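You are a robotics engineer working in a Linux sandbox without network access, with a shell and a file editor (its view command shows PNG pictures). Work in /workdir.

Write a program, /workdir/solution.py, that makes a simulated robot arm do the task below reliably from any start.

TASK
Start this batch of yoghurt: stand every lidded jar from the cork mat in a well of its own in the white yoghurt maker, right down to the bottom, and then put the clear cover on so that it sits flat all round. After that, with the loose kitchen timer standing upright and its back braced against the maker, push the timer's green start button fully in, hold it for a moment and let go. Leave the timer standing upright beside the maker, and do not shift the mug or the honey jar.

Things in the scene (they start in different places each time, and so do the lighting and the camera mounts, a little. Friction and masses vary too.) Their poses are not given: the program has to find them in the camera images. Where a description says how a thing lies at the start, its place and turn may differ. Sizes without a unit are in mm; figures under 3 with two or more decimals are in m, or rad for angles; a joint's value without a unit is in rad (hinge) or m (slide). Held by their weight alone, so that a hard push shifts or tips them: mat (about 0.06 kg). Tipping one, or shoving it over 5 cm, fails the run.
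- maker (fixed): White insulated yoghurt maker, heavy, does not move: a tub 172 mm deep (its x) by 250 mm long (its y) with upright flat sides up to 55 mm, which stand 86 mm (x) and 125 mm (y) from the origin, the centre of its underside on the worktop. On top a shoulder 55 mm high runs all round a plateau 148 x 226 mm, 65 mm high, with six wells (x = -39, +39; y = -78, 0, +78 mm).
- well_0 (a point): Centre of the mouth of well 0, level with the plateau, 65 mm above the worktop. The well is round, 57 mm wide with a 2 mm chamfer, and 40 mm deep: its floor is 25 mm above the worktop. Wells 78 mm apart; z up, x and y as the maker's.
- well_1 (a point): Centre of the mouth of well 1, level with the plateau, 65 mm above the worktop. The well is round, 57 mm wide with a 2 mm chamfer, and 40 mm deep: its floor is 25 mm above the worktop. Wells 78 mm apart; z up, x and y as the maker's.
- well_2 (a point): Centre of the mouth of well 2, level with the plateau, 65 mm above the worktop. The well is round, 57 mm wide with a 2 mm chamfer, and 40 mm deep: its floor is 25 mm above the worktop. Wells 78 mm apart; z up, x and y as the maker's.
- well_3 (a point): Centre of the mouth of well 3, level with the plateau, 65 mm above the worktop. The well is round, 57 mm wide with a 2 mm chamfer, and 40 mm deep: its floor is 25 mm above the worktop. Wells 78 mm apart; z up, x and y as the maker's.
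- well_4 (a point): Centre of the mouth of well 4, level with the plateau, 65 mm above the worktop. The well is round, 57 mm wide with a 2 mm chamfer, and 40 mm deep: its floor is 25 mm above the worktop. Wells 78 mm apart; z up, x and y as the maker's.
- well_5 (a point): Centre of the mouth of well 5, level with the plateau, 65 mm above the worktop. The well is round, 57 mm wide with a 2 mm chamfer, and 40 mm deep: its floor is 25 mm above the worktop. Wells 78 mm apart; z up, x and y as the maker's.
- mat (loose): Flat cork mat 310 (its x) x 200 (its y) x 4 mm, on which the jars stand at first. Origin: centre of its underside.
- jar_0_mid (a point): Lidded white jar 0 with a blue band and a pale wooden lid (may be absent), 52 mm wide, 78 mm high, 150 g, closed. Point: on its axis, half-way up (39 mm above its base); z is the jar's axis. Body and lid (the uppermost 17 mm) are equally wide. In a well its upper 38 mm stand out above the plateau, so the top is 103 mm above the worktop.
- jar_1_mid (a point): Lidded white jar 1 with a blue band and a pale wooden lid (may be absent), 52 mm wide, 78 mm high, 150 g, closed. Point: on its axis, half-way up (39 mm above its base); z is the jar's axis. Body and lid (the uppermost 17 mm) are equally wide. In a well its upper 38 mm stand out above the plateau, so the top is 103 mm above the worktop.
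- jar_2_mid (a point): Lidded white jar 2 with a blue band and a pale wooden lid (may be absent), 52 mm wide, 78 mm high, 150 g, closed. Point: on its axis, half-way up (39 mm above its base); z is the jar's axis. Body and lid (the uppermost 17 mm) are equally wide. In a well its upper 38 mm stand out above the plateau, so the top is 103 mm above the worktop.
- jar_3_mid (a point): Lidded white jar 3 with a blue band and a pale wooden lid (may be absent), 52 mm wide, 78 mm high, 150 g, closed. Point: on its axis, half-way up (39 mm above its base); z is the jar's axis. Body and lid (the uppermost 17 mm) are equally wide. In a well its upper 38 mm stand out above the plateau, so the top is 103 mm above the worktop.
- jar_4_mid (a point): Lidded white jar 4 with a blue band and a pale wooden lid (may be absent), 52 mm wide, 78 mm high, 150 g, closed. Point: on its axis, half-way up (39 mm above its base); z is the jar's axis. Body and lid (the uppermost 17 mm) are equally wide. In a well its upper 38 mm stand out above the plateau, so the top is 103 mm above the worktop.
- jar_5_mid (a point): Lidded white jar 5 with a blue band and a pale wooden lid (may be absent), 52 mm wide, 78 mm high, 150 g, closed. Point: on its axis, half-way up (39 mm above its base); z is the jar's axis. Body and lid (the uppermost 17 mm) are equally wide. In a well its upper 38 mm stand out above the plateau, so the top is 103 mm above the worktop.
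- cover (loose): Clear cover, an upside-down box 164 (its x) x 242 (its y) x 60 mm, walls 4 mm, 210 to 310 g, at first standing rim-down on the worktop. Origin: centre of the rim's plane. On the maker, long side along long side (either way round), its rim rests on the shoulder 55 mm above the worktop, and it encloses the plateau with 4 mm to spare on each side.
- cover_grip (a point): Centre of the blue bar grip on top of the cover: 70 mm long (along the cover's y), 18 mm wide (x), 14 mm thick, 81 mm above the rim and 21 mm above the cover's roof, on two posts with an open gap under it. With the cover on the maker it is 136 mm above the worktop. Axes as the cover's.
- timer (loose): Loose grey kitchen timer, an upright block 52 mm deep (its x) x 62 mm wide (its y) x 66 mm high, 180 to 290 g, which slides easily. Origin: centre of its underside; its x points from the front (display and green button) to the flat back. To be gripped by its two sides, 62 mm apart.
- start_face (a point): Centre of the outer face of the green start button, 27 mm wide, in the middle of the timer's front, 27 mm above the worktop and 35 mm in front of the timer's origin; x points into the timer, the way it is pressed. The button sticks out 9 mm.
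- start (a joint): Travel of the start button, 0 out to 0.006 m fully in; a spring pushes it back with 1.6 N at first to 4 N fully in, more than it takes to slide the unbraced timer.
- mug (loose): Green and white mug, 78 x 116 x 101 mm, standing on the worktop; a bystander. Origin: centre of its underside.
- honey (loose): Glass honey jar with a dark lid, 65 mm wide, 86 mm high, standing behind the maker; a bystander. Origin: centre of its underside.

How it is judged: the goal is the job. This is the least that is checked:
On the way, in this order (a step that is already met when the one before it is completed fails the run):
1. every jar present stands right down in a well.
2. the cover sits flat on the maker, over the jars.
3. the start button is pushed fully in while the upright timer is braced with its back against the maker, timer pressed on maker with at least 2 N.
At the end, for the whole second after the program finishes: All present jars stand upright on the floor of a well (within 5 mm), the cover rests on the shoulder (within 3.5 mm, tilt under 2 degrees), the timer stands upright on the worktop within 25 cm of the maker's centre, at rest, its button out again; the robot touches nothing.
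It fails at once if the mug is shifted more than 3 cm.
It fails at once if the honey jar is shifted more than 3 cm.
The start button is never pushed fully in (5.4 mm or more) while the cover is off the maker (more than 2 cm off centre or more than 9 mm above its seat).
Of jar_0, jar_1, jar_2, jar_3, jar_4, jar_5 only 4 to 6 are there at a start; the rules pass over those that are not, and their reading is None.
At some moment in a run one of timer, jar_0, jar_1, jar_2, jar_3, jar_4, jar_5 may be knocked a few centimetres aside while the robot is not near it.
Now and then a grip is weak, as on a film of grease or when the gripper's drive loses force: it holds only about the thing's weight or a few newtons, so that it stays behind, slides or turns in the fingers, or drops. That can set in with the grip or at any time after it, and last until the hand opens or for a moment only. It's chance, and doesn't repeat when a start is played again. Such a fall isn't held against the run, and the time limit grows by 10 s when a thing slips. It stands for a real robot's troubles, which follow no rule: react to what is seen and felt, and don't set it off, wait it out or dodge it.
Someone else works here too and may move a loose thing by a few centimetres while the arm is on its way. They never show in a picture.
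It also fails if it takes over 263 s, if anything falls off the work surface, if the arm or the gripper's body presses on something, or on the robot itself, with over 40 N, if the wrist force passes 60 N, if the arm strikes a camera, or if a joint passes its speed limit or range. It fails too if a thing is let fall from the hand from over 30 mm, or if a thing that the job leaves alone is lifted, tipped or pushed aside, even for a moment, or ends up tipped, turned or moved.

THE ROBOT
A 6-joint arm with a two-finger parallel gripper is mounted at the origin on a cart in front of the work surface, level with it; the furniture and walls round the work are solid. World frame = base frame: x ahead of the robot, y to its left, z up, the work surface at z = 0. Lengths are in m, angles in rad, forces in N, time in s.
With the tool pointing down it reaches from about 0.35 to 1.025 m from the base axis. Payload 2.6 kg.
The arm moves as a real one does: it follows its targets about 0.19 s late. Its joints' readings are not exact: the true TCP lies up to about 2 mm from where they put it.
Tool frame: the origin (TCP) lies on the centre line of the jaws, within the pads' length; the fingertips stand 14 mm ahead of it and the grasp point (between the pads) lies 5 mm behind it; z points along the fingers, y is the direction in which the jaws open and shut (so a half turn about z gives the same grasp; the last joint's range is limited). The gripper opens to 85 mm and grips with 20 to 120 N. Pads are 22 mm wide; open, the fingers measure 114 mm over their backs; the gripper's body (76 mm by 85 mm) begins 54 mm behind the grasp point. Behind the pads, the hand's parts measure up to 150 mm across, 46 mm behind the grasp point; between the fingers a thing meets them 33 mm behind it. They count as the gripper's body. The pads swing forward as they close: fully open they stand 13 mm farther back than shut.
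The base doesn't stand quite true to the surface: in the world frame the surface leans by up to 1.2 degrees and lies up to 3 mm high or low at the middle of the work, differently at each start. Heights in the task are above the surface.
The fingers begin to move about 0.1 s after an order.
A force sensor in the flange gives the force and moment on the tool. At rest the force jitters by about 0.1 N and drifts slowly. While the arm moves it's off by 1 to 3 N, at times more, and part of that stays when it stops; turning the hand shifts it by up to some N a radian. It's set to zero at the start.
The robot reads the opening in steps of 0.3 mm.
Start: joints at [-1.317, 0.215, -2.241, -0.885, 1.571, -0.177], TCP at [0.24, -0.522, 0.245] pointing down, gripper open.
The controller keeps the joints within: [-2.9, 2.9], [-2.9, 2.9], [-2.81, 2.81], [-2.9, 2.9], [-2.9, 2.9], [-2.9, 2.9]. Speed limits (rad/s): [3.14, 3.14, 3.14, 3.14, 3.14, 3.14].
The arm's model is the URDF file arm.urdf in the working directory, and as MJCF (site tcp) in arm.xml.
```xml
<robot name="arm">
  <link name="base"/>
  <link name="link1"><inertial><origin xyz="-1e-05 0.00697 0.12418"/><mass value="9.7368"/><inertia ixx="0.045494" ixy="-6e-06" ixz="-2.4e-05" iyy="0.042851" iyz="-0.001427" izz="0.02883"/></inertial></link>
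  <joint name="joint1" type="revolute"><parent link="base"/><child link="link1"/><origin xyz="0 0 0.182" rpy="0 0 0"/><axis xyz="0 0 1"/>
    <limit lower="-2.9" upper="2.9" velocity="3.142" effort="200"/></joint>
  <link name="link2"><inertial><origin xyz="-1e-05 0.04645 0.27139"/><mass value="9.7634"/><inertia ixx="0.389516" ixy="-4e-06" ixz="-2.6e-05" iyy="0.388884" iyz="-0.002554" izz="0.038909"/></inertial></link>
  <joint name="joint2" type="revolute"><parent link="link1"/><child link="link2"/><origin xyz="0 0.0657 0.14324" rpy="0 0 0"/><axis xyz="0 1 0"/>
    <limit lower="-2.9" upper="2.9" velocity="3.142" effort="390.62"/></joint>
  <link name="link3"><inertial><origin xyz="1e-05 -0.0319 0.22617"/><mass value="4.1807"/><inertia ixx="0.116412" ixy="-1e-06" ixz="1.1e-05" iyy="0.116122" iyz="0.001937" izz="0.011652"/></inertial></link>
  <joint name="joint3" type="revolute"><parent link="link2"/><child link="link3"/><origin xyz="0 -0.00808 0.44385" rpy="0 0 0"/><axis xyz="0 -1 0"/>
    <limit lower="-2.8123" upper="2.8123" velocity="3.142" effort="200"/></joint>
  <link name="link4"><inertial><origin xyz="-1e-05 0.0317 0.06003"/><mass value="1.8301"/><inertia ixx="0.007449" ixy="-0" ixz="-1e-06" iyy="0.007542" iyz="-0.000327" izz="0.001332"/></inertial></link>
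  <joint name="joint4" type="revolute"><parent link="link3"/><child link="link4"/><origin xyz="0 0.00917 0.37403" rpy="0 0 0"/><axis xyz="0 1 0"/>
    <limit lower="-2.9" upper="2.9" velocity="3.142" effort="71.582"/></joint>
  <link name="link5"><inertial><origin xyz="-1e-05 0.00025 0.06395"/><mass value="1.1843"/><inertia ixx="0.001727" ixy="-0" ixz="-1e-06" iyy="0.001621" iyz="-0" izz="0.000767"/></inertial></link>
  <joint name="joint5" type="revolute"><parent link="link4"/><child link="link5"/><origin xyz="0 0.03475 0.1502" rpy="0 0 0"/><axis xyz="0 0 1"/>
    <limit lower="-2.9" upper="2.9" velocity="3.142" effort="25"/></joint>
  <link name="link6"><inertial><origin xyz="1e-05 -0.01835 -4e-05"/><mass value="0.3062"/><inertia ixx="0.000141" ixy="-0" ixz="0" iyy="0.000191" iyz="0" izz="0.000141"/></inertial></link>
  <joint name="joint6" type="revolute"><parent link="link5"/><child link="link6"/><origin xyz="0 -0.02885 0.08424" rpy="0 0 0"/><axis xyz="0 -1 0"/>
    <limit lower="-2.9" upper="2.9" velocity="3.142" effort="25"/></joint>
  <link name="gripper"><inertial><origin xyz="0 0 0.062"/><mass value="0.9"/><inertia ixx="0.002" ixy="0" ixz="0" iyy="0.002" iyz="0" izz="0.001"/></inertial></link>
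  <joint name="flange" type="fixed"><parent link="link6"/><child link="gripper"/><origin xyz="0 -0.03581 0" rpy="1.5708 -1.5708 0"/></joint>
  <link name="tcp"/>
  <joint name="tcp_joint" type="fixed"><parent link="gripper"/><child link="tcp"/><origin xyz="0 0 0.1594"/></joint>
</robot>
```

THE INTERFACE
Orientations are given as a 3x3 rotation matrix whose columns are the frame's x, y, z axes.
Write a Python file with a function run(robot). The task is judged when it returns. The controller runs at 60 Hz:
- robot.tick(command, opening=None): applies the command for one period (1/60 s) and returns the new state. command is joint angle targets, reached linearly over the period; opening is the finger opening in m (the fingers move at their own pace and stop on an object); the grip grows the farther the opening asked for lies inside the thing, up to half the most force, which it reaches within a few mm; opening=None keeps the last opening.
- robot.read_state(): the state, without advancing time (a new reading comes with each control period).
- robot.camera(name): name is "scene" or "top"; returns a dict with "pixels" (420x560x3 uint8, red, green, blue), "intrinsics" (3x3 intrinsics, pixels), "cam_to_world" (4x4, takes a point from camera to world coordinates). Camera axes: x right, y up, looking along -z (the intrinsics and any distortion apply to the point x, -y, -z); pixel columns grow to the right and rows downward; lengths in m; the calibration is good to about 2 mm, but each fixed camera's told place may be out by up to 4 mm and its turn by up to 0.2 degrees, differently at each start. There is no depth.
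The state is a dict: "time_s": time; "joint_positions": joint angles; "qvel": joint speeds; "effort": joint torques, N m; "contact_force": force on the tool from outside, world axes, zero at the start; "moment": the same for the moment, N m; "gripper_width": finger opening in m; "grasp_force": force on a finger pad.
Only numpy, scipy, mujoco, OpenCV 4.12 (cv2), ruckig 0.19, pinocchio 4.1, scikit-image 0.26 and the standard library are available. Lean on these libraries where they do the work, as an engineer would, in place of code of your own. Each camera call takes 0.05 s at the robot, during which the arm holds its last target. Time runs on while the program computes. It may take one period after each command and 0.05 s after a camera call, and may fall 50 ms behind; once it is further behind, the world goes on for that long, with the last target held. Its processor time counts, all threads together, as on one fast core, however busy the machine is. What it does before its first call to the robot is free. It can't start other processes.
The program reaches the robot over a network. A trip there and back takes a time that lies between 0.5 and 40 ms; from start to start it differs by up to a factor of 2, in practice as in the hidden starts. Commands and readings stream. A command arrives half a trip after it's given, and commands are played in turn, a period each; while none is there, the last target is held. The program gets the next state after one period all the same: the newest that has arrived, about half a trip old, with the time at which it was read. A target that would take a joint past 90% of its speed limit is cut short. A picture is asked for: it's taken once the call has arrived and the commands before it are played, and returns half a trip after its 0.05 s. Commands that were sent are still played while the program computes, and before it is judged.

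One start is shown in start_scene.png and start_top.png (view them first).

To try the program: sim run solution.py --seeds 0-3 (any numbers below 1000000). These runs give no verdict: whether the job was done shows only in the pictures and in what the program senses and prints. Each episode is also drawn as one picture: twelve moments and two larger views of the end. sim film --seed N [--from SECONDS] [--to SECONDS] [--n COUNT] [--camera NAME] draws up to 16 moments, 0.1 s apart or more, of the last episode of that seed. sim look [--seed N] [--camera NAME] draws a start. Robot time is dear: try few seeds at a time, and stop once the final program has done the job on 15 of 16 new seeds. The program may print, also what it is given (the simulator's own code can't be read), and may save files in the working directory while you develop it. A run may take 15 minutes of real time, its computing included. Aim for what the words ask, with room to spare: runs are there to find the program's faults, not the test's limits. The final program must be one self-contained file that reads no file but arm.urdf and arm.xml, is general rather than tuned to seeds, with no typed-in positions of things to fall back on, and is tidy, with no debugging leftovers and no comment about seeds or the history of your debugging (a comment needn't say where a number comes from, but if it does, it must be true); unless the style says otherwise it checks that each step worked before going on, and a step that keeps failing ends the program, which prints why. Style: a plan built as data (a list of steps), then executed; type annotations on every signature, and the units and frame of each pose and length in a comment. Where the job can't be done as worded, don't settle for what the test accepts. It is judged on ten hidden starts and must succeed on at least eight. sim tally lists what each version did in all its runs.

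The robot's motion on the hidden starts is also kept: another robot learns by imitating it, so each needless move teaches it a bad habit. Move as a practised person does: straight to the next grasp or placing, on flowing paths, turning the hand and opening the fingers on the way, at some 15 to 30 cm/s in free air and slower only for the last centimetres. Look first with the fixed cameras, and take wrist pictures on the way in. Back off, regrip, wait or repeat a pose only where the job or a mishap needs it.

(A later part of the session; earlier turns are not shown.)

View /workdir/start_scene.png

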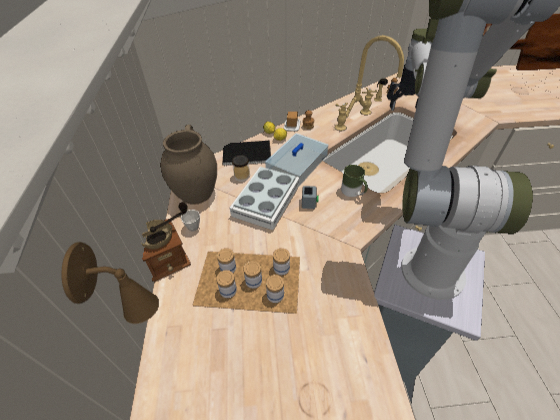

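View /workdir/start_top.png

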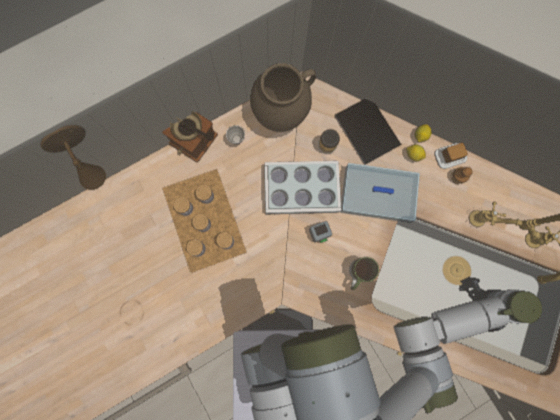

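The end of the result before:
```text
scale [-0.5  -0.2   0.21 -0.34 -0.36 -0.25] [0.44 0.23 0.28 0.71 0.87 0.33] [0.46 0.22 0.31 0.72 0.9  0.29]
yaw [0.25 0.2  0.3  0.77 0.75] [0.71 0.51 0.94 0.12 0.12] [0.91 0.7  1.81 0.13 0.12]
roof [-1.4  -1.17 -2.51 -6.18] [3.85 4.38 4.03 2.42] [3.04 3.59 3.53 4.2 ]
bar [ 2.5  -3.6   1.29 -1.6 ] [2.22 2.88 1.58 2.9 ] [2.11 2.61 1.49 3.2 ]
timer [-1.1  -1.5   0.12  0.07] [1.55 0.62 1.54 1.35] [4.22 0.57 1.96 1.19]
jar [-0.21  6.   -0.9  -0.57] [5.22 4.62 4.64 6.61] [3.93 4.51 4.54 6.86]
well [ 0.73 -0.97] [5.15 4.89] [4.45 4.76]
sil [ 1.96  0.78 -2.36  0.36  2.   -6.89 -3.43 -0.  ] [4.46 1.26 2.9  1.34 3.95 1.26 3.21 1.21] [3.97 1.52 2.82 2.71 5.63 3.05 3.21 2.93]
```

```bash
cd /workdir; cat >> dev/vis.py <<'E'
def dark(c): return -grey(c)
def roof_edges(eye):
    E=rect([0,0,.06],.082,.121,24,None,25,.008)
    for e in E:
        if (eye-e.points[0])@e.outward[0]>0.05: e.cue=dark
    return E
E
OMP_NUM_THREADS=1 python dev/t7.py
cat > dev/t8.py <<'E'
import sys,pickle,time; sys.path.insert(0,'dev')
from vis import *
A=[[],[],[],[]]
for s in range(40):
    top,sc=V=views_of(pickle.load(open(f'data/s{s}.pkl','rb')))
    c,_=find_cover(top); t,qt=find_timer(top); c[3]=(c[3]+np.pi/2)%np.pi-np.pi/2
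    for i,v in enumerate(V):
        b=fit([v],c,bar_edges,(0,1,3),(4,3,2,1.5))[0]; rf,q=fit([v],b,roof_edges,(0,1,3),(2.5,2,1.5,1.5))
        if abs(c[3])<.3: A[i].append(v.colour(place(rf,grid((0,0),(.11,.15),.0004,.06))))
        tt,q=fit([v],t,timer_edges,(0,1,3),(4,3,2,1.5))
        if q>.9: A[2+i].append(v.colour(place(tt,grid((0,0),(.055,.075),.0002,.066))))
I=[np.ascontiguousarray(np.mean(a,0)[...,::-1].astype(np.uint8)) for a in A]
for im in I[:2]: cv2.rectangle(im,(375-302,275-205),(375+302,275+205),(0,0,255))
for im in I[2:]: cv2.rectangle(im,(375-155,275-130),(375+155,275+130),(0,0,255)); cv2.rectangle(im,(375-100,290-75),(375+100,290+75),(0,0,255))
cv2.imwrite('dev/z.png',np.vstack([np.hstack(I[:2]),np.hstack(I[2:])]))
E
python dev/t8.py
```

View /workdir/dev/z.png

```text
scale [-0.5  -0.2   0.21 -0.34 -0.36 -0.25] [0.44 0.23 0.28 0.71 0.87 0.33] [0.46 0.22 0.31 0.72 0.9  0.29]
yaw [-0.04  0.03  0.52  0.73  0.74] [0.75 0.4  1.16 0.17 0.12] [0.83 0.58 1.87 0.19 0.12]
roof [-3.58 -3.81 -2.73 -6.29] [1.98 2.6  3.94 2.22] [3.19 3.07 3.46 4.23]
bar [ 1.79 -2.71  1.02 -1.66] [1.09 1.53 1.42 2.86] [0.95 1.24 1.27 3.29]
timer [-1.1  -1.5   0.12  0.07] [1.55 0.62 1.54 1.35] [4.22 0.57 1.96 1.19]
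jar [-0.21  6.    1.31 -3.23] [5.22 4.62 5.64 6.23] [3.93 4.51 4.53 6.47]
well [ 0.73 -0.97] [5.15 4.89] [4.45 4.76]
sil [ 1.96  0.78 -2.36  0.36  2.   -6.89 -3.43 -0.  ] [4.46 1.26 2.9  1.34 3.95 1.26 3.21 1.21] [3.97 1.52 2.82 2.71 5.63 3.05 3.21 2.93]
```

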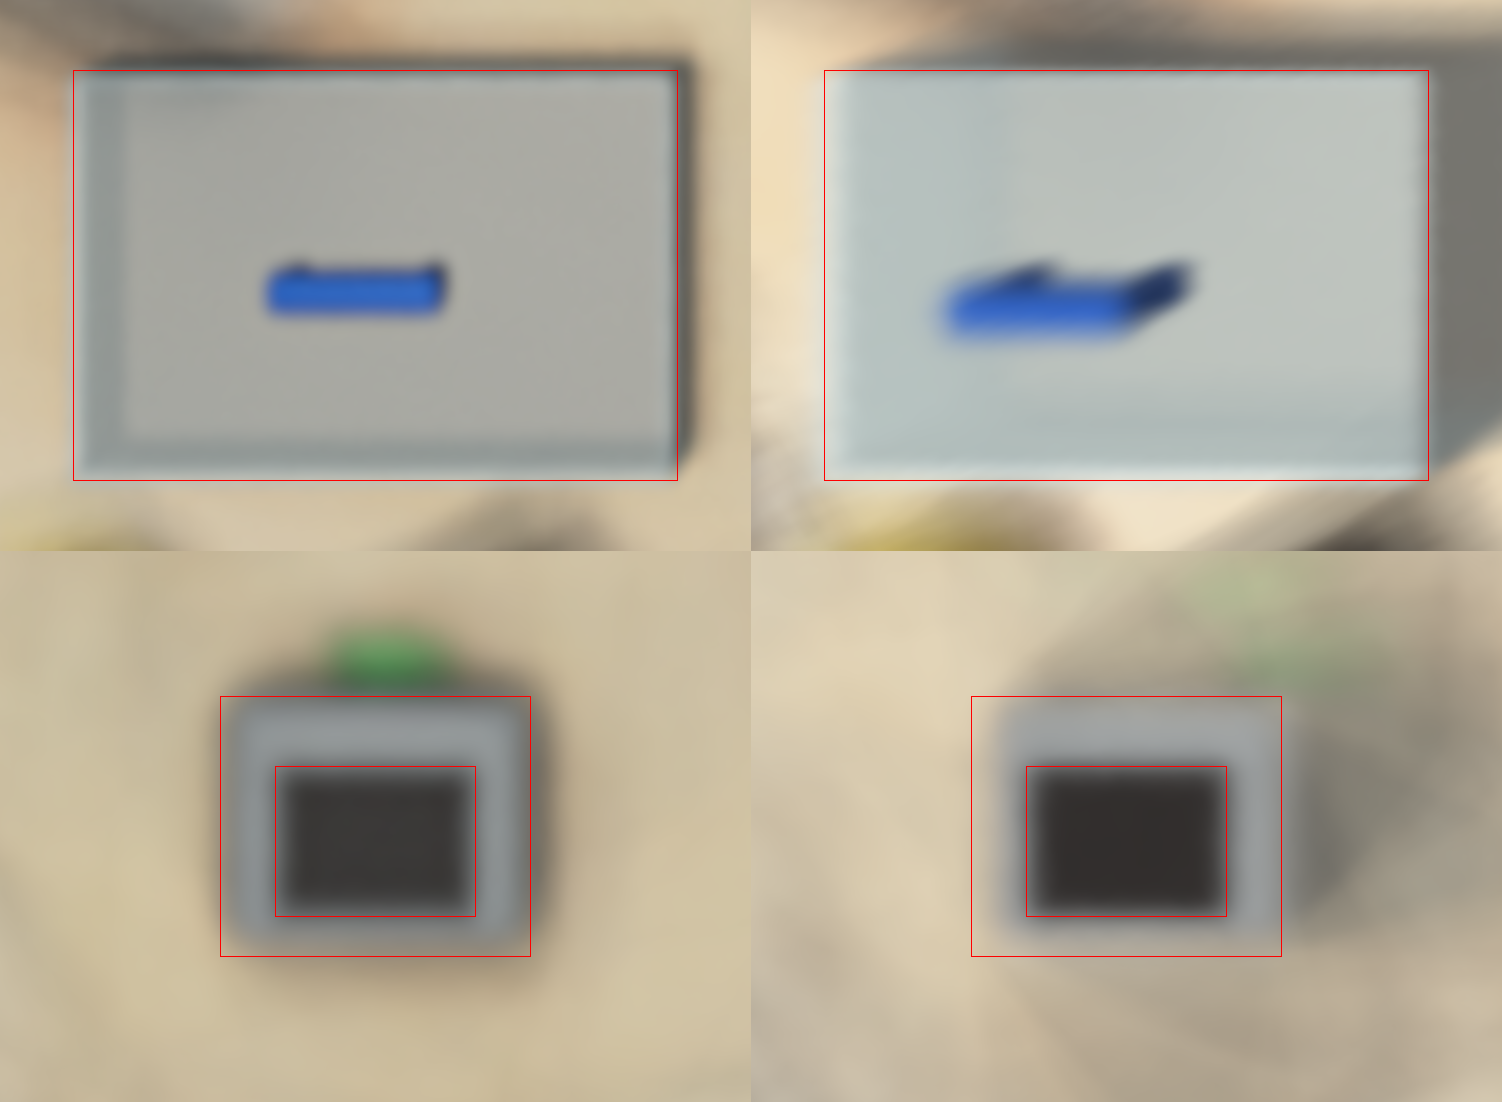

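```bash
cd /workdir; mkdir -p src; cat > src/1_head.py <<'E'
"""Load the yoghurt maker, put its cover on and start the kitchen timer.

Units: m, rad, s, N, N m. Unless a comment says otherwise, points and poses are in the worktop
frame: the robot's base frame, leaned and lifted so that the worktop is the plane z = 0.
A pose is (x, y, z, yaw, pitch, roll), the angles being turns about z, then y, then x.
A hand pose is that of the hand frame: origin at the TCP, x as the tool's x, y along the jaws'
travel and z from the fingertips to the wrist, so all its angles are zero when it points down.
"""
from __future__ import annotations

from collections import deque
from dataclasses import dataclass
from functools import partial
from itertools import product
from typing import Any, Callable, Iterator, Sequence

import cv2
import mujoco
import numpy as np
from scipy.optimize import least_squares
from scipy.spatial.transform import Rotation

cv2.setNumThreads(1)

Array = np.ndarray
Cue = Callable[[Array], Array]
UP = np.array([0.0, 0.0, 1.0])

# Sizes of the things, m, each in its own frame.
WELLS = np.array([(x, y, 0.025) for y in (-0.078, 0.0, 0.078) for x in (0.039, -0.039)])  # floors
WELL_RADIUS, WELL_DEPTH = 0.0285, 0.040
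MAKER_HALF, SHOULDER, PLATEAU = (0.086, 0.125), 0.055, 0.065
MAT_TOP = 0.004
JAR_RADIUS, JAR_HEIGHT, JAR_LID, JAR_BAND = 0.026, 0.078, 0.061, 0.017
COVER_HALF, COVER_HEIGHT = (0.082, 0.121), 0.060
BAR_HALF, BAR_MIDDLE, BAR_TOP = (0.009, 0.035), 0.081, 0.088
TIMER_HALF, TIMER_HEIGHT = (0.026, 0.031), 0.066
PANEL_CENTRE, PANEL_HALF = np.array([0.0035, 0.0, TIMER_HEIGHT]), (0.0148, 0.0195)
BUTTON, BUTTON_TRAVEL = np.array([-0.035, 0.0, 0.027]), 0.006
MUG_RADIUS, MUG_HEIGHT = 0.039, 0.101

# The part of the worktop that is searched: centre and half sizes, m.
AREA_CENTRE, AREA_HALF = np.array([0.6, 0.05, 0.0]), (0.42, 0.7)


class Mishap(Exception):
    """A step did not work; the text says what was seen or felt."""


# ---------------------------------------------------------------- geometry

def pose_at(point: Sequence[float], yaw: float = 0.0, pitch: float = 0.0, roll: float = 0.0) -> Array:
    """Pose from a point (m) and angles (rad)."""
    return np.array([*point, yaw, pitch, roll], float)


def rotation(pose: Array) -> Array:
    """Rotation matrix of a pose."""
    (cy, cp, cr), (sy, sp, sr) = np.cos(pose[3:]), np.sin(pose[3:])
    return np.array([[cy * cp, cy * sp * sr - sy * cr, cy * sp * cr + sy * sr],
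                     [sy * cp, sy * sp * sr + cy * cr, sy * sp * cr - cy * sr],
                     [-sp, cp * sr, cp * cr]])


def angles(turn: Array) -> Array:
    """Yaw, pitch and roll (rad) of a rotation matrix."""
    return np.array([np.arctan2(turn[1, 0], turn[0, 0]), np.arcsin(np.clip(-turn[2, 0], -1, 1)),
                     np.arctan2(turn[2, 1], turn[2, 2])])


def outer(pose: Array, points: Array) -> Array:
    """Points (m) of a pose's own frame, in the frame the pose is given in."""
    return np.asarray(points) @ rotation(pose).T + pose[:3]


def inner(pose: Array, points: Array) -> Array:
    """Points (m) of the frame a pose is given in, in the pose's own frame."""
    return (np.asarray(points) - pose[:3]) @ rotation(pose)


def compose(pose: Array, local: Array) -> Array:
    """A pose given in another pose's frame, in the frame that one is given in."""
    return np.r_[outer(pose, local[:3]), angles(rotation(pose) @ rotation(local))]


def relative(pose: Array, other: Array) -> Array:
    """The other pose in the first pose's frame."""
    return np.r_[inner(pose, other[:3]), angles(rotation(pose).T @ rotation(other))]


def moved(pose: Array, shift: Array) -> Array:
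    """A pose shifted by a vector (m) of the frame it is given in."""
    return np.r_[pose[:3] + shift, pose[3:]]


def at_height(pose: Array, z: float) -> Array:
    """A pose moved straight up or down to the height z (m)."""
    return moved(pose, (z - pose[2]) * UP)


def wrap(angle: float, period: float = 2 * np.pi) -> float:
    """The angle (rad) nearest to zero that differs from this one by whole periods."""
    return (angle + period / 2) % period - period / 2


def heading(angle: Array | float) -> Array:
    """Level unit vectors at the given angles (rad) from x."""
    return np.stack([np.cos(angle), np.sin(angle), np.zeros_like(angle)], -1)


def apart(first: Array, second: Array) -> float:
    """Level distance (m) between two points or poses."""
    return float(np.hypot(*(first[:2] - second[:2])))


def grid(centre: Sequence[float], half: Sequence[float], step: float, z: float) -> Array:
    """Level grid of points at the height z, indexed by x and y; all in m."""
    x, y = (centre[i] + np.arange(-half[i], half[i] + 1e-9, step) for i in (0, 1))
    return np.stack(np.broadcast_arrays(x[:, None], y[None, :], z), -1)


@dataclass
class Solid:
    """An upright obstacle: a box standing on a pose, grown sideways by a radius."""
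    pose: Array  # worktop frame
    half: tuple[float, float]  # m, own frame
    height: float  # m above the pose
    radius: float = 0.0  # m

    def distance(self, points: Array) -> Array:
        """Distance (m) of points (worktop frame) from the solid, negative inside it."""
        local = inner(self.pose, points)
        out = np.abs(local[..., :2]) - self.half
        side = np.linalg.norm(np.maximum(out, 0), axis=-1) + np.minimum(out.max(-1), 0) - self.radius
        above = local[..., 2] - self.height
        return np.hypot(np.maximum(side, 0), np.maximum(above, 0)) + np.minimum(np.maximum(side, above), 0)


def clearance(points: Array, solids: Sequence[Solid]) -> float:
    """Least distance (m) between points (worktop frame) and obstacles."""
    return min((float(solid.distance(points).min()) for solid in solids), default=1.0)


def hand_outline(opening: float) -> Array:
    """Points (m, hand frame) on the outside of the fingers, their links and the gripper's body."""
    back = opening / 2 + 0.0145
    knuckle = 0.075 - 0.15 * (0.085 - opening)
    levels = [(0.011, back, -0.012), (0.011, back, 0.008), (0.014, back + 0.002, 0.028),
              (0.014, (back + knuckle) / 2, 0.040), (0.014, knuckle, 0.051), (0.014, knuckle, 0.075),
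              (0.020, back - 0.005, 0.045), (0.038, 0.025, 0.059), (0.030, 0.0425, 0.059),
              (0.038, 0.025, 0.085), (0.030, 0.0425, 0.085), (0.038, 0.0425, 0.12)]
    return np.array([(i * x, j * y, z) for x, y, z in levels
                     for i, j in product((-1, 0, 1), repeat=2) if j or (i and z > 0.055)])

E
cat > src/2_vision.py <<'E'

# ---------------------------------------------------------------- vision

@dataclass
class Camera:
    """A pinhole camera."""
    intrinsics: Array  # pixels
    eye: Array  # m, worktop frame
    axes: Array  # rotation from the camera frame to the worktop frame

    def projection(self) -> Array:
        """Matrix from offsets to the eye (m, worktop frame) to homogeneous pixels."""
        return self.intrinsics @ (self.axes * (1, -1, -1)).T

    def project(self, points: Array) -> Array:
        """Pixels (column, row) of points (m, worktop frame)."""
        pixels = (points - self.eye) @ self.projection().T
        return pixels[..., :2] / pixels[..., 2:]

    def ray_to_height(self, pixels: Array, z: Array | float) -> Array:
        """Points (m, worktop frame) seen at these pixels, if they lie at the height z (m)."""
        rays = np.insert(pixels, 2, 1.0, axis=-1) @ np.linalg.inv(self.projection()).T
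        return self.eye + rays * (z - self.eye[2]) / rays[..., 2:]


@dataclass
class View:
    """A picture and the camera that took it."""
    camera: Camera
    image: Array

    def pick(self, pixels: Array) -> Array:
        """Colours at an array of pixels (column, row) with two or more leading axes."""
        where = pixels.astype(np.float32).reshape(len(pixels), -1, 2)
        colours = cv2.remap(self.image, where, None, cv2.INTER_LINEAR, borderMode=cv2.BORDER_REPLICATE)
        return colours.reshape(*pixels.shape[:-1], 3)

    def colour(self, points: Array) -> Array:
        """Colours seen at an array of points (m, worktop frame) with two or more leading axes."""
        return self.pick(self.camera.project(points))


def grey(rgb: Array) -> Array:
    return (rgb[..., 0] + rgb[..., 1] + rgb[..., 2]) / 3


def warmth(rgb: Array) -> Array:
    """High on wood and cork, low on white and blue; shadows hardly change it."""
    return np.log((rgb[..., 0] + 8) / (rgb[..., 2] + 8))


def coolness(rgb: Array) -> Array:
    return -warmth(rgb)


def redness(rgb: Array) -> Array:
    return rgb[..., 0] - rgb[..., 2]


def greenness(rgb: Array) -> Array:
    return (rgb[..., 1] - np.maximum(rgb[..., 0], rgb[..., 2])) / (3 * grey(rgb) + 20)


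@dataclass
class Edge:
    """A stretch of outline across which a colour cue rises; a cue of None means any change."""
    points: Array  # m, the thing's frame
    along: Array  # unit tangents, the thing's frame
    across: Array  # unit vectors towards the side where the cue is higher, the thing's frame
    cue: Cue | None
    contrast: float  # rise of the cue that counts as a clear edge


Model = Callable[[Array], list[Edge]]  # the edges visible from an eye (m, the thing's frame)


def arc(centre: Array, radius: float, bearings: Array, cue: Cue | None, contrast: float,
        across: Array | None = None) -> Edge:
    """Part of a level circle (m, the thing's frame); the cue rises outwards unless told."""
    radial = heading(bearings)
    rising = radial if across is None else np.tile(across, (len(radial), 1))
    return Edge(centre + radius * radial, heading(bearings + np.pi / 2), rising, cue, contrast)


def line(start: Array, end: Array, across: Array, count: int, cue: Cue | None, contrast: float) -> Edge:
    """A straight edge between two points (m, the thing's frame)."""
    along = (end - start) / np.linalg.norm(end - start)
    return Edge(np.linspace(start, end, count), np.tile(along, (count, 1)), np.tile(across, (count, 1)),
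                cue, contrast)


def rectangle(centre: Array, half: Sequence[float], count: int, cue: Cue, contrast: float) -> list[Edge]:
    """A level rectangle (m, the thing's frame) without its corners; the cue rises outwards."""
    edges = []
    for axis, sign in product((0, 1), (-1, 1)):
        out, run = sign * np.eye(3)[axis], np.eye(3)[1 - axis] * (half[1 - axis] - 0.004)
        middle = centre + out * half[axis]
        edges.append(line(middle - run, middle + run, out, count, cue, contrast))
    return edges


def maker_model(eye: Array) -> list[Edge]:
    """The mouths of the six wells."""
    return [arc(well + WELL_DEPTH * UP, WELL_RADIUS, np.arange(24) * np.pi / 12, grey, 20) for well in WELLS]


def bar_model(eye: Array) -> list[Edge]:
    """The top of the cover's blue grip."""
    return rectangle(BAR_TOP * UP, BAR_HALF, 10, redness, 25)


def timer_model(eye: Array) -> list[Edge]:
    """The dark panel on top of the timer."""
    return rectangle(PANEL_CENTRE, PANEL_HALF, 10, grey, 10)


def jar_model(eye: Array) -> list[Edge]:
    """A whole jar: the outline of its white body, its band and the far side of its lid."""
    bearing = np.arctan2(eye[1], eye[0])
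    near = bearing + np.linspace(-1.15, 1.15, 14)
    edges = [arc(JAR_LID * UP, JAR_RADIUS, near, warmth, 0.2, UP),
             arc(0.002 * UP, JAR_RADIUS, near, warmth, 0.2, -UP),
             arc(0.076 * UP, 0.025, bearing + np.pi + np.linspace(-1.5, 1.5, 14), None, 30)]
    if np.hypot(*eye[:2]) > 0.45 * eye[2]:
        edges += [arc((JAR_BAND + side * 0.0045) * UP, JAR_RADIUS, near, warmth, 0.11, side * UP)
                  for side in (-1, 1)]
    for flank in heading(bearing + np.array([-1.545, 1.545])):
        foot = JAR_RADIUS * flank
        edges.append(line(foot + 0.01 * UP, foot + 0.05 * UP, flank, 8, warmth, 0.2))
    return edges


def lid_model(eye: Array) -> list[Edge]:
    """The outline of a jar's lid against the white maker."""
    near = np.arctan2(eye[1], eye[0]) + np.linspace(-1.45, 1.45, 16)
    return [arc(JAR_LID * UP, JAR_RADIUS, near, coolness, 0.2),
            arc(0.076 * UP, 0.025, near + np.pi, coolness, 0.2)]


def edge_offsets(view: View, pose: Array, edges: list[Edge], reach: float) -> tuple[Array, ...]:
    """Search across a thing's edges, up to reach (pixels), for where they are in the picture.

    Returns the edge points (m, the thing's frame), their unit normals in the picture, the offsets
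    found along these (pixels) and how clear each edge is (0 to 1).
    """
    points, along, across = (np.vstack([getattr(edge, part) for edge in edges])
                             for part in ("points", "along", "across"))
    pixels, ahead, beside = (view.camera.project(outer(pose, points + 1e-3 * nudge))
                             for nudge in (0.0, along, across))
    normals = (ahead - pixels)[:, ::-1] * (1, -1)
    normals /= np.linalg.norm(normals, axis=1, keepdims=True) + 1e-12
    normals *= np.sign((normals * (beside - pixels)).sum(1, keepdims=True))
    steps = np.arange(-reach - 1.25, reach + 1.26, 0.25)
    strips = view.pick(pixels[:, None] + steps[:, None] * normals[:, None])
    rises = []
    for edge, strip in zip(edges, np.split(strips, np.cumsum([len(edge.points) for edge in edges]))):
        before, after = strip[:, :-6], strip[:, 6:]
        rise = np.linalg.norm(after - before, axis=2) if edge.cue is None else edge.cue(after) - edge.cue(before)
        rises.append(rise / edge.contrast)
    rises, steps = np.vstack(rises), steps[3:-3]
    best = (rises * np.exp(-0.25 * (steps / reach) ** 2)).argmax(1)
    peaks = rises[np.arange(len(best)), best]
    weights = np.maximum(rises - peaks[:, None] / 2, 0) * (np.abs(steps - steps[best, None]) <= 1.25) + 1e-9
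    return points, normals, (weights * steps).sum(1) / weights.sum(1), np.clip(2 * peaks - 1, 0, 1)


def fit(views: Sequence[View], start: Array, model: Model, free: Sequence[int],
        reaches: Sequence[float] = (3, 2, 1.5, 1.5)) -> tuple[Array, float]:
    """Align a model with the pictures by varying the listed entries of its pose (worktop frame).

    Returns the pose and its support: the share of the outline that lies on clear edges.
    """
    pose, free = start.copy(), list(free)
    for reach in reaches:
        slopes, offsets, clear = [], [], []
        for view in views:
            points, normals, found, weights = edge_offsets(view, pose, model(inner(pose, view.camera.eye)), reach)
            pixels = view.camera.project(outer(pose, points))
            slopes.append(np.stack([((view.camera.project(outer(pose + 1e-4 * nudge, points)) - pixels)
                                     * normals).sum(1) / 1e-4 for nudge in np.eye(6)[free]], 1))
            offsets.append(found)
            clear.append(weights)
        slopes, offsets, clear = np.vstack(slopes), np.concatenate(offsets), np.concatenate(clear)
        weights = clear
        for _ in range(4):
            step = np.linalg.solve(slopes.T @ (slopes * weights[:, None]) + np.eye(len(free)),
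                                   slopes.T @ (weights * offsets))
            misfit = offsets - slopes @ step
            weights = clear / (1 + (misfit / (0.3 * reach)) ** 2)
        pose[free] += step
    return pose, float((clear * (np.abs(misfit) < 0.8)).mean())


SLIDE, SLIDE_AND_TURN = (0, 1), (0, 1, 3)  # entries of a pose that a fit may vary


def peaks_of(points: Array, scores: Array, least: float, spacing: float) -> Iterator[int]:
    """Indices of the best-scoring points (m), no two of them closer than spacing (m)."""
    scores = scores.copy()
    while len(scores) and scores.max() > least:
        best = int(scores.argmax())
        scores[np.linalg.norm(points - points[best], axis=1) < spacing] = least
        yield best


def find_maker(view: View) -> Array:
    """Pose of the empty maker, from the pattern of its wells."""
    places = grid(AREA_CENTRE, AREA_HALF, 0.005, PLATEAU)
    image = grey(view.colour(places))
    patch = grid((0, 0), (0.125, 0.125), 0.005, 0.0)
    matches = []
    for yaw in np.radians(np.arange(-88, 90, 4)):
        local = inner(pose_at((0, 0, 0), yaw), patch)[..., :2]
        inside = (np.abs(local) < (0.078, 0.117)).all(2)
        to_well = np.linalg.norm(local[:, :, None] - WELLS[:, :2], axis=3).min(2)
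        pattern = np.clip((to_well - WELL_RADIUS) / 0.004, -1, 1)
        pattern = ((pattern - pattern[inside].mean()) * inside).astype(np.float32)
        _, score, _, (column, row) = cv2.minMaxLoc(cv2.matchTemplate(image, pattern, cv2.TM_CCORR))
        matches.append((score, (*places[row + len(patch) // 2, column + len(patch) // 2, :2], 0.0), yaw))
    pose, support = fit([view], pose_at(*max(matches)[1:]), maker_model, SLIDE_AND_TURN)
    if support < 0.5:
        raise Mishap("the maker is not to be seen")
    return pose


def find_jars(view: View, centre: Array, half: Sequence[float], z: float) -> list[tuple[Array, float]]:
    """Poses and supports of upright jars with their bases at the height z in an area (m)."""
    bases = grid(centre, half, 0.003, z)
    bases = bases[warmth(view.colour(bases + JAR_HEIGHT * UP)) - warmth(view.colour(bases)) > 0.2]
    if not len(bases):
        return []
    bearings = np.arctan2(*(view.camera.eye - bases).T[1::-1])[:, None]
    front = JAR_RADIUS * heading(bearings + np.linspace(-0.8, 0.8, 5))
    lid = warmth(view.colour(bases[:, None] + 0.018 * heading(np.arange(8) * np.pi / 4) + JAR_HEIGHT * UP))
    body, band, foot = (warmth(view.colour(bases[:, None] + front + up * UP)) for up in (0.04, JAR_BAND, 0.004))
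    scores = (np.clip((lid - body.mean(1, keepdims=True)) / 0.25, 0, 1).mean(1)
              * (0.25 + 0.75 * np.clip((np.minimum(body, foot) - band) / 0.08, 0, 1).mean(1))
              * np.clip(1.6 - lid.std(1) / 0.1, 0, 1) * np.clip(1.6 - body.std(1) / 0.1, 0, 1))
    return [fit([view], pose_at(bases[best]), jar_model, SLIDE) for best in peaks_of(bases, scores, 0.3, 0.04)]


def find_bar(view: View, centre: Array, half: Sequence[float], z: float) -> tuple[Array, float]:
    """Pose and support of a level cover with its rim at the height z in an area (m)."""
    places = grid(centre, half, 0.003, z + BAR_TOP)
    colours = view.colour(places)
    blue = (coolness(colours) > 0.45) & (redness(colours) < -50)
    count, labels, stats, _ = cv2.connectedComponentsWithStats(blue.astype(np.uint8))
    if count < 2 or stats[1:, cv2.CC_STAT_AREA].max() < 30:
        return pose_at(centre[:3]), 0.0
    spots = places[labels == 1 + stats[1:, cv2.CC_STAT_AREA].argmax()][:, :2]
    short_axis = np.linalg.eigh(np.cov(spots.T))[1][:, 0]
    start = pose_at((*spots.mean(0), z), np.arctan2(short_axis[1], short_axis[0]))
    return fit([view], start, bar_model, SLIDE_AND_TURN)


def button_seen(view: View, timer: Array) -> float:
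    """How green the picture is where the button of a timer with this pose would be."""
    return float(greenness(view.colour(outer(timer, grid(BUTTON + (0.003, 0, 0), (0.004, 0.008), 0.004,
                                                         BUTTON[2] + 0.005)))).max())


def find_timer(view: View, near: Array, half: float) -> tuple[Array, float]:
    """Pose and support of the upright timer within half (m) of a pose, which also settles
    which way it faces if the button cannot be seen."""
    centres = grid(near, (half, half), 0.003, TIMER_HEIGHT)
    ring = grey(view.colour(centres[:, :, None] + 0.024 * heading(np.arange(8) * np.pi / 4)))
    centres = centres[np.median(ring, 2) - grey(view.colour(centres)) > 8]
    if not len(centres):
        return near, 0.0
    dark = grid((0, 0), (0.011, 0.0165), 0.011, 0.0).reshape(-1, 3)
    frame = np.vstack([edge.points for edge in rectangle(np.zeros(3), (0.0185, 0.024), 4, grey, 0)])
    yaws, scores = np.radians(np.arange(0, 180, 12)), []
    for yaw in yaws:
        inside, around = (grey(view.colour(centres[:, None] + outer(pose_at((0, 0, 0), yaw), points)))
                          for points in (dark, frame))
        level = inside.mean(1, keepdims=True)
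        scores.append(np.clip((around - level) / (0.5 * level + 5), -1, 1).mean(1) - inside.std(1) / 30)
    scores, best = np.array(scores), (near, 0.0)
    for _, index in zip(range(4), peaks_of(centres, scores.max(0), 0.2, 0.012)):
        panel = pose_at(centres[index], yaws[scores[:, index].argmax()])
        found = fit([view], compose(panel, pose_at(-PANEL_CENTRE)), timer_model, SLIDE_AND_TURN, (2, 1.5, 1.5))
        best = max(best, found, key=lambda match: match[1])
    about = compose(best[0], pose_at((2 * PANEL_CENTRE[0], 0, 0), np.pi))
    return max(best[0], about, key=lambda pose: button_seen(view, pose) + 0.01 * np.cos(pose[3] - near[3])), best[1]


def find_button(view: View) -> Array:
    """The greenest point (m, worktop frame) at the height of the timer's button."""
    places = grid(AREA_CENTRE, AREA_HALF, 0.003, BUTTON[2])
    colours = cv2.blur(view.colour(places), (3, 3))
    green = greenness(colours) * np.sqrt(grey(colours))
    return places.reshape(-1, 3)[green.argmax()]


def find_mug(view: View, timer: Array) -> Array | None:
    """Pose of the mug, known by its dark inside and greenish rim, if it is near the timer."""
    places = grid(timer, (0.3, 0.3), 0.004, MUG_HEIGHT - 0.005)
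    colours = view.colour(places)
    radii = np.linalg.norm(grid((0, 0), (0.044, 0.044), 0.004, 0.0), axis=2)
    rim, inside = ((mask / mask.sum()).astype(np.float32) for mask in (np.abs(radii - 0.036) < 0.004, radii < 0.04))
    dark = np.clip((130 - grey(colours)) / 40, 0, 1)
    olive = np.clip((colours[..., 1] - (colours[..., 0] + colours[..., 2]) / 2) / 10, 0, 1)
    olive *= dark * (colours[..., 1] > colours[..., 0] - 3)
    scores = cv2.filter2D(olive, -1, rim) * cv2.filter2D(dark, -1, inside) ** 2
    return pose_at((*places.reshape(-1, 3)[scores.argmax(), :2], 0.0)) if scores.max() > 0.15 else None


def align_cameras(cameras: Sequence[Camera], sightings: Sequence[Array], spread: Array) -> tuple[Array, list[Camera]]:
    """Find the worktop's lean and lift and the errors of two cameras, given in the base frame.

    sightings holds, for each camera, where it puts the same points (m, base frame) on taking their
    heights above the worktop for z; spread (m) is how well the two should agree for each point.
    Returns the worktop frame's pose in the base frame, and the cameras in the worktop frame.
    """
    pixels = [camera.project(points) for camera, points in zip(cameras, sightings)]
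    heights = sightings[0][:, 2:]
    expected = np.array(([0.002] * 3 + [0.0017] * 3) * 2 + [0.002, 0.01, 0.01])  # m and rad

    def corrected(errors: Array) -> tuple[Array, list[Camera]]:
        lift, pitch, roll = errors[12:]
        worktop = compose(pose_at(AREA_CENTRE + lift * UP, 0.0, pitch, roll), pose_at(-AREA_CENTRE))
        return worktop, [Camera(camera.intrinsics, inner(worktop, camera.eye + error[:3]),
                                rotation(worktop).T @ rotation(error) @ camera.axes)
                         for camera, error in zip(cameras, errors[:12].reshape(2, 6))]

    def misfit(scaled: Array) -> Array:
        first, second = (camera.ray_to_height(seen, heights)
                         for camera, seen in zip(corrected(scaled * expected)[1], pixels))
        squashed = (first - second)[:, :2].ravel() / spread.repeat(2)
        return np.r_[squashed / (1 + (squashed / 3) ** 2) ** 0.25, scaled]

    return corrected(least_squares(misfit, np.zeros(15), max_nfev=12).x * expected)

E
cat > src/3_arm.py <<'E'

# ---------------------------------------------------------------- the arm

PERIOD = 1 / 60  # s
FREE_SPEED, TURN_SPEED, RAMP = 0.27, 1.5, 0.35  # m/s, rad/s and s to reach them
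JOINT_SPEED = 2.0  # rad/s
JOINT_RANGE = np.array([2.8, 2.8, 2.75, 2.8, 2.8, 2.8])  # rad
FLANGE = np.array([0.0, 0.0, 0.1594])  # m, hand frame: where the force sensor is
JOLT = 12.0  # N: a sudden force that stops a move through free air
TOOL_TO_HAND = np.diag([1.0, -1.0, -1.0])


@dataclass
class Stroke:
    """A smooth straight move. Strokes that overlap in time add up, which rounds the corners."""
    change: Array  # of the hand pose, worktop frame
    duration: float  # s it would take at full speed
    ramp: float  # s
    age: float = 0.0  # s

    def left(self, later: float = 0.0) -> Array:
        """The part of the change still to be made, a time (s) from now."""
        def ramped(t: float) -> float:
            t = max(t, 0.0)
            return t - self.ramp / 2 if t > self.ramp else (t - self.ramp / np.pi * np.sin(np.pi * t / self.ramp)) / 2
        age = self.age + later
        return self.change * (1 - (ramped(age) - ramped(age - self.duration)) / self.duration)


class Arm:
    """Moves the hand in the worktop frame and keeps track of what it feels."""

    def __init__(self, robot: Any, model: mujoco.MjModel, worktop: Array) -> None:
        self.robot, self.model, self.data = robot, model, mujoco.MjData(model)
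        self.worktop = worktop  # pose in the base frame
        self.state = robot.read_state()
        self.joints = np.array(self.state["joint_positions"])  # rad, last commanded
        self.pose = self.hand_at(self.joints)  # measured hand pose
        self.goal = self.pose.copy()  # hand pose once all strokes are done
        self.strokes: list[Stroke] = []
        self.opening = 0.085  # m, commanded
        self.bias = self.wrench()  # reading in free air, which drifts and turns with the hand
        self.load = np.zeros(6)  # force (N) and moment about the flange (N m) less the bias, base axes
        self.recent: deque[Array] = deque(maxlen=3)
        self.touching = False  # while set, the bias is kept as it is
        self.held: float | None = None  # m, width of the thing in the hand
        self.grip_range = (0.0, 0.0)  # N, least and most force on the pads since the grasp

    def wrench(self) -> Array:
        return np.r_[self.state["contact_force"], self.state["moment"]]

    def hand_at(self, joints: Array) -> Array:
        """Hand pose for joint angles (rad), its yaw counted on as far as the last joint turns."""
        self.data.qpos[:] = joints
        mujoco.mj_kinematics(self.model, self.data)
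        in_base = np.r_[self.data.site_xpos[0], angles(self.data.site_xmat[0].reshape(3, 3) @ TOOL_TO_HAND)]
        pose = relative(self.worktop, in_base)
        pose[3] = joints[0] - joints[5] + wrap(pose[3] - joints[0] + joints[5])
        return pose

    def joints_for(self, pose: Array, joints: Array) -> Array | None:
        """Joint angles (rad) near the given ones for a hand pose, or None if it is out of range."""
        point, turn = outer(self.worktop, pose[:3]), rotation(self.worktop) @ rotation(pose) @ TOOL_TO_HAND
        jacobian = np.zeros((6, 6))
        for _ in range(40):
            self.data.qpos[:] = joints
            mujoco.mj_kinematics(self.model, self.data)
            error = np.r_[point - self.data.site_xpos[0],
                          Rotation.from_matrix(turn @ self.data.site_xmat[0].reshape(3, 3).T).as_rotvec()]
            if np.abs(error).max() < 1e-5:
                return joints if (np.abs(joints) < JOINT_RANGE).all() else None
            mujoco.mj_comPos(self.model, self.data)
            mujoco.mj_jacSite(self.model, self.data, jacobian[:3], jacobian[3:], 0)
            step = np.linalg.solve(jacobian, error)
            joints = joints + step * min(1.0, 0.3 / np.abs(step).max())
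        return None

    def reaches(self, pose: Array) -> bool:
        """Whether a hand pose can be taken with the wrist well clear of the robot's own base."""
        bearing = np.arctan2(pose[1], pose[0])
        joints = self.joints_for(pose, np.r_[bearing, self.joints[1:4], np.pi / 2, bearing - pose[3]])
        return joints is not None and np.hypot(*self.data.body("link4").xpos[:2]) > 0.15

    def left(self, later: float = 0.0) -> Array:
        """How far the commanded hand pose is from the goal, a time (s) from now."""
        return sum((stroke.left(later) for stroke in self.strokes), np.zeros(6))

    def tick(self) -> None:
        """Advance the strokes by one period, or by less if a joint would turn too fast."""
        advance = PERIOD
        for _ in range(2):
            joints = self.joints_for(self.goal - self.left(advance), self.joints)
            if joints is None:
                self.goal, self.strokes = self.goal - self.left(), []
                raise Mishap("the way leads out of the arm's range")
            excess = np.abs(joints - self.joints).max() / (JOINT_SPEED * PERIOD)
            if excess < 1.1:
                break
            advance /= excess
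        for stroke in self.strokes:
            stroke.age += advance
        self.strokes = [stroke for stroke in self.strokes if stroke.age < stroke.duration + stroke.ramp]
        self.joints = joints
        self.state = self.robot.tick(joints, self.opening)
        self.pose = self.hand_at(self.state["joint_positions"])
        self.recent.append(self.wrench())
        self.load = np.mean(self.recent, 0) - self.bias
        if not self.touching:
            self.bias += 0.08 * self.load
        if self.held is not None:
            grip = self.state["grasp_force"]
            self.grip_range = (min(self.grip_range[0], grip), max(self.grip_range[1], grip))
            if self.state["gripper_width"] < self.held - 0.006:
                self.held = None
                raise Mishap("the thing slipped from the hand")

    def wait(self, seconds: float) -> None:
        for _ in range(round(seconds / PERIOD)):
            self.tick()

    def start(self, goal: Array, speed: float = FREE_SPEED, ramp: float = RAMP) -> None:
        """Begin a stroke to a hand pose at a speed (m/s) reached within ramp (s)."""
        change = goal - self.goal
        duration = max(np.linalg.norm(change[:3]) / speed, np.linalg.norm(change[3:]) / TURN_SPEED, ramp)
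        self.strokes.append(Stroke(change, duration, ramp))
        self.goal = goal.copy()

    def halt(self, back: Array | None = None) -> None:
        """Stop where the hand really is, or a shift (m) from there, though the arm lags its target."""
        self.goal, self.strokes = self.goal - self.left(), []
        self.start(moved(self.pose, np.zeros(3) if back is None else back), 1.0, 2 * PERIOD)

    def run_until(self, within: float = 0.0) -> None:
        """Follow the strokes until the commanded TCP is within a distance (m) of the goal."""
        while self.strokes and (not within or np.linalg.norm(self.left()[:3]) > within):
            self.tick()
            if not self.touching and np.linalg.norm(self.load[:3]) > JOLT:
                self.halt(0.005 * self.load[:3] / np.linalg.norm(self.load[:3]))
                raise Mishap("the hand ran into something")

    def go(self, goal: Array, within: float = 0.0, speed: float = FREE_SPEED) -> None:
        """Move through free air to a hand pose; the next move may begin within a distance (m) of it."""
        self.start(goal, speed)
        self.run_until(within)

    def settle(self) -> None:
        """Wait until the hand has caught up with its goal."""
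        self.run_until()
        for _ in range(36):
            if np.linalg.norm((self.pose - self.goal)[:3]) < 0.001:
                break
            self.tick()

    def feel(self, goal: Array, speed: float, force: float, give: bool = False) -> bool:
        """Move slowly (m/s) to a hand pose; stop and return True on meeting a force (N) on the way.

        With give, the hand yields to level forces, and the drag they cause is not taken for a stop.
        """
        way = (goal - self.goal)[:3] / np.linalg.norm((goal - self.goal)[:3])
        self.start(goal, speed, 0.12)
        ticks = after = 0
        while after < 14:
            self.tick()
            ticks, after = ticks + 1, after + (not self.strokes)
            against, sideways = -self.load[:3] @ way, np.hypot(*self.load[:2])
            self.touching = self.touching or ticks > 18 or against > force / 2
            if against > force + (min(0.7 * sideways, 6.0) if give else 0.0) or np.linalg.norm(self.load[:3]) > 25:
                self.halt()
                return True
            if give and sideways > 1.5:
                self.goal[:2] += self.load[:2] * min(1 - 1.5 / sideways, 8 / sideways) * 0.0007 * PERIOD
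        return False

    def contact_point(self, z: float) -> Array:
        """Where (m, worktop frame) the load acts, given that it does so at the height z (m)."""
        flange = outer(self.pose, FLANGE)
        (fx, fy, fz), (mx, my, _), depth = self.load[:3], self.load[3:], z - flange[2]
        return flange + ((depth * fx - my) / max(fz, 1.0), (depth * fy + mx) / max(fz, 1.0), depth)

    def grasp(self, width: float) -> float:
        """Close on a thing of this width (m). Returns how far (m) it stood off centre along the
        hand's y, which shows in the opening at which the first pad touches it."""
        self.settle()
        first, both, push = None, None, 0.0
        for _ in range(100):
            self.opening = max(self.opening - 0.0008, width - 0.012)
            self.tick()
            grip, now = self.state["grasp_force"], self.state["gripper_width"]
            if first is None and grip > 0.05:
                first, self.touching = now, True
            if first is not None and both is None:
                push += self.load[3:] @ rotation(self.pose)[:, 0]
                both = now if grip > 5 else None
            if grip > 55 or now < width - 0.008:
                break
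        self.opening = width - 0.012
        self.wait(0.05)
        self.touching, self.bias = False, self.wrench()
        if first is None or abs(self.state["gripper_width"] - width) > 0.005:
            raise Mishap("the fingers did not close on the thing")
        self.held = width
        self.grip_range = (self.state["grasp_force"],) * 2
        return float(np.sign(push) * (first - (both or now)) / 2)

    def grip_changed(self) -> bool:
        """Whether the force on the pads suggests that the thing has shifted in the hand."""
        return self.grip_range[1] - self.grip_range[0] > 4.0

    def release(self, opening: float) -> None:
        """Open the fingers to a width (m) and wait until they have let go."""
        self.held, self.opening = None, opening
        self.wait(0.2)
        self.touching, self.bias = False, self.wrench()

E
cat > dev/t9.py <<'E'
import pickle,time
exec(open('src/1_head.py').read()+open('src/2_vision.py').read())
np.set_printoptions(precision=3,suppress=True,linewidth=200)
def views_of(d): return [View(Camera(d[n]['intrinsics'],d[n]['cam_to_world'][:3,3],d[n]['cam_to_world'][:3,:3]),d[n]['pixels'].astype(np.float32)) for n in ('top','scene')]
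if __name__=='__main__':
  for s in range(40):
    top,sc=V=views_of(pickle.load(open(f'data/s{s}.pkl','rb')))
    t0=time.time();m=find_maker(top); c,qc=find_bar(top,AREA_CENTRE,AREA_HALF,0); c2,qc2=find_bar(sc,c,(.08,.08),0)
    t1=time.time();t,qt=find_timer(top,pose_at(find_button(top)),.06);t2=time.time(); tt,qt2=find_timer(sc,t,.06); mug=find_mug(top,t)
    J=find_jars(sc,AREA_CENTRE,AREA_HALF,.004); t3=time.time()
    T=[q for p,q in J if q>.52]; 
    print(s,'%.2f %.2f'%(qc,qc2),((c-c2)[:2]*1e3).round(),round(np.degrees(wrap(c[3]-c2[3],np.pi))),t[[0,1,3]],'%.2f %.2f'%(qt,qt2),((t-tt)[:2]*1e3).round(),round(np.degrees(wrap(t[3]-tt[3]))),mug if mug is None else mug[:2],len(T),len(J),np.diff([t0,t1,t2,t3]).round(2))
E
OMP_NUM_THREADS=1 python dev/t9.py
```

```text
0 1.00 1.00 [11. -8.] -1 [ 0.496 -0.109  0.155] 1.00 1.00 [8. 1.] 1 [ 0.368 -0.277] 6 20 [0.13 0.04 0.15]
1 0.98 1.00 [-2. -5.] 0 [ 0.455 -0.14   0.734] 1.00 1.00 [-5.  2.] 0 [ 0.307 -0.232] 5 24 [0.08 0.02 0.15]
2 0.98 1.00 [  9. -22.] 0 [ 0.446 -0.101  0.443] 1.00 1.00 [ 6. -9.] -1 [ 0.33  -0.261] 6 28 [0.08 0.02 0.16]
3 0.98 1.00 [-1. -8.] 0 [ 0.44   0.023 -1.403] 0.55 1.00 [-1. -9.] -1 [ 0.328 -0.277] 4 21 [0.08 0.04 0.22]
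4 0.98 1.00 [-8.  5.] 0 [ 0.476 -0.065  0.782] 1.00 1.00 [-7.  6.] 0 [ 0.3   -0.201] 6 23 [0.12 0.03 0.22]
5 1.00 1.00 [-5. -9.] 0 [ 0.447 -0.097  1.226] 1.00 1.00 [-6. -1.] -1 [ 0.343 -0.249] 4 19 [0.12 0.04 0.2 ]
6 1.00 1.00 [-2. -3.] 0 [ 0.461  0.012 -0.422] 1.00 1.00 [-4.  3.] 1 [ 0.369 -0.24 ] 6 18 [0.12 0.03 0.13]
7 1.00 1.00 [  9. -10.] 0 [ 0.517 -0.118  2.147] 1.00 1.00 [ 6. -3.] 1 [ 0.293 -0.242] 5 17 [0.08 0.02 0.11]
8 1.00 1.00 [-6. -1.] 0 [ 0.452 -0.055 -0.186] 0.98 1.00 [-5.  2.] 1 [ 0.368 -0.259] 4 16 [0.09 0.02 0.11]
9 1.00 1.00 [ 8. -7.] 0 [0.462 0.068 0.487] 1.00 1.00 [ 8. -1.] 2 None 4 21 [0.1  0.03 0.14]
10 1.00 1.00 [ 3. -4.] 0 [ 0.445 -0.066  0.505] 1.00 1.00 [-0.  3.] 1 [ 0.301 -0.238] 5 19 [0.08 0.03 0.18]
11 1.00 0.98 [-2. -4.] -1 [ 0.444 -0.062  0.203] 1.00 1.00 [-1. -2.] 0 [ 0.32  -0.274] 4 22 [0.1  0.03 0.16]
12 1.00 1.00 [-1.  8.] -1 [ 0.432  0.128 -1.893] 1.00 1.00 [1. 4.] -1 [ 0.132 -0.156] 5 22 [0.08 0.02 0.14]
13 1.00 1.00 [ 6. -4.] 0 [ 0.456 -0.134  0.238] 0.85 1.00 [4. 3.] -1 [ 0.332 -0.278] 4 21 [0.08 0.02 0.13]
14 1.00 1.00 [-2.  1.] -1 [ 0.402  0.126 -1.587] 1.00 1.00 [-3.  0.] -2 [ 0.102 -0.062] 4 15 [0.12 0.04 0.18]
15 1.00 1.00 [  8. -12.] 0 [ 0.457 -0.11   0.356] 0.65 1.00 [ 7. -2.] -2 [ 0.289 -0.246] 4 18 [0.09 0.02 0.11]
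16 1.00 1.00 [ -0. -10.] 0 [ 0.414 -0.124  1.373] 1.00 1.00 [-2. -7.] -1 [ 0.114 -0.208] 4 19 [0.07 0.02 0.11]
17 1.00 1.00 [-5. -9.] 0 [ 0.456 -0.156 -0.314] 0.98 1.00 [-6. -1.] 2 [ 0.324 -0.276] 5 23 [0.08 0.02 0.13]
18 1.00 1.00 [ 4. -0.] 0 [ 0.384 -0.179  1.299] 1.00 1.00 [3. 1.] 0 [ 0.152 -0.163] 4 21 [0.08 0.04 0.13]
19 0.95 1.00 [5. 0.] 0 [ 0.455 -0.039 -0.413] 0.90 1.00 [5. 4.] 3 [ 0.331 -0.271] 6 26 [0.08 0.02 0.15]
20 1.00 1.00 [0. 4.] 0 [ 0.445 -0.074  0.216] 1.00 0.98 [-0.  1.] 1 [ 0.329 -0.282] 4 27 [0.07 0.02 0.14]
21 1.00 1.00 [-0.  5.] 1 [0.454 0.015 0.902] 0.98 1.00 [-0.  9.] 4 [ 0.334 -0.273] 5 27 [0.08 0.03 0.15]
22 1.00 1.00 [  7. -11.] -1 [ 0.449  0.107 -0.256] 1.00 1.00 [ 5. -5.] -1 None 5 16 [0.08 0.03 0.12]
23 1.00 1.00 [ 3. -4.] -3 [ 0.46  -0.115  0.086] 1.00 1.00 [ 3. -0.] 1 [ 0.316 -0.235] 6 26 [0.12 0.04 0.26]
24 1.00 1.00 [-1. -3.] 0 [ 0.444 -0.054  0.153] 1.00 1.00 [-3.  4.] -1 [ 0.292 -0.242] 4 15 [0.13 0.04 0.14]
25 0.98 1.00 [ 6. -3.] -1 [ 0.48  -0.04   0.943] 1.00 1.00 [4. 0.] 0 [ 0.3   -0.256] 4 29 [0.09 0.03 0.17]
26 1.00 1.00 [ -1. -12.] 0 [ 0.423 -0.207  0.218] 1.00 0.95 [-4. -6.] 0 [ 0.323 -0.267] 6 28 [0.11 0.04 0.24]
27 0.98 1.00 [  5. -14.] 0 [ 0.406 -0.128  1.813] 1.00 1.00 [ 3. -9.] 2 [ 0.126 -0.168] 5 31 [0.1  0.04 0.22]
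28 1.00 1.00 [ 5. -4.] 0 [ 0.437 -0.106  0.391] 0.98 1.00 [ 5. -1.] -1 [ 0.137 -0.182] 6 27 [0.1  0.02 0.16]
29 1.00 1.00 [-7. 14.] 1 [ 0.455  0.018 -0.348] 0.95 1.00 [-5.  8.] -2 [ 0.327 -0.274] 4 25 [0.09 0.02 0.15]
30 0.98 1.00 [-4. -0.] 0 [ 0.446 -0.128 -0.232] 1.00 1.00 [-4. -3.] 0 [ 0.146 -0.208] 4 23 [0.08 0.02 0.13]
31 1.00 1.00 [3. 2.] 1 [ 0.458 -0.183  0.942] 1.00 1.00 [4. 3.] 0 [ 0.158 -0.191] 5 21 [0.08 0.03 0.12]
32 1.00 1.00 [2. 8.] 0 [ 0.463 -0.164  1.781] 1.00 0.51 [  1. -65.] -89 [ 0.363 -0.248] 5 19 [0.08 0.02 0.12]
33 0.98 1.00 [5. 1.] 0 [ 0.441 -0.054  1.254] 1.00 1.00 [4. 5.] -2 [ 0.345 -0.278] 5 20 [0.08 0.02 0.12]
34 1.00 1.00 [ -5. -11.] 0 [ 0.451 -0.13   0.286] 1.00 1.00 [-6. -4.] 1 [ 0.327 -0.282] 5 20 [0.07 0.02 0.12]
35 1.00 1.00 [1. 3.] -1 [ 0.49  -0.142  0.138] 0.98 1.00 [-1.  9.] 0 [ 0.318 -0.246] 4 25 [0.13 0.04 0.24]
36 1.00 1.00 [-0. -7.] -1 [ 0.493  0.025 -0.01 ] 1.00 1.00 [-3. -2.] 1 [ 0.321 -0.259] 5 26 [0.12 0.04 0.24]
37 1.00 1.00 [2. 7.] -1 [ 0.547 -0.11   1.501] 1.00 1.00 [2. 3.] -1 [ 0.311 -0.242] 6 19 [0.13 0.04 0.18]
38 1.00 1.00 [ 2. 14.] -1 [ 0.455 -0.225  1.666] 1.00 0.52 [ 27. -28.] -5 [ 0.295 -0.233] 5 22 [0.07 0.02 0.13]
39 1.00 1.00 [ 0. -3.] 0 [ 0.434  0.084 -0.821] 1.00 1.00 [-3.  4.] 0 [ 0.134 -0.156] 6 17 [0.12 0.04 0.17]
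```

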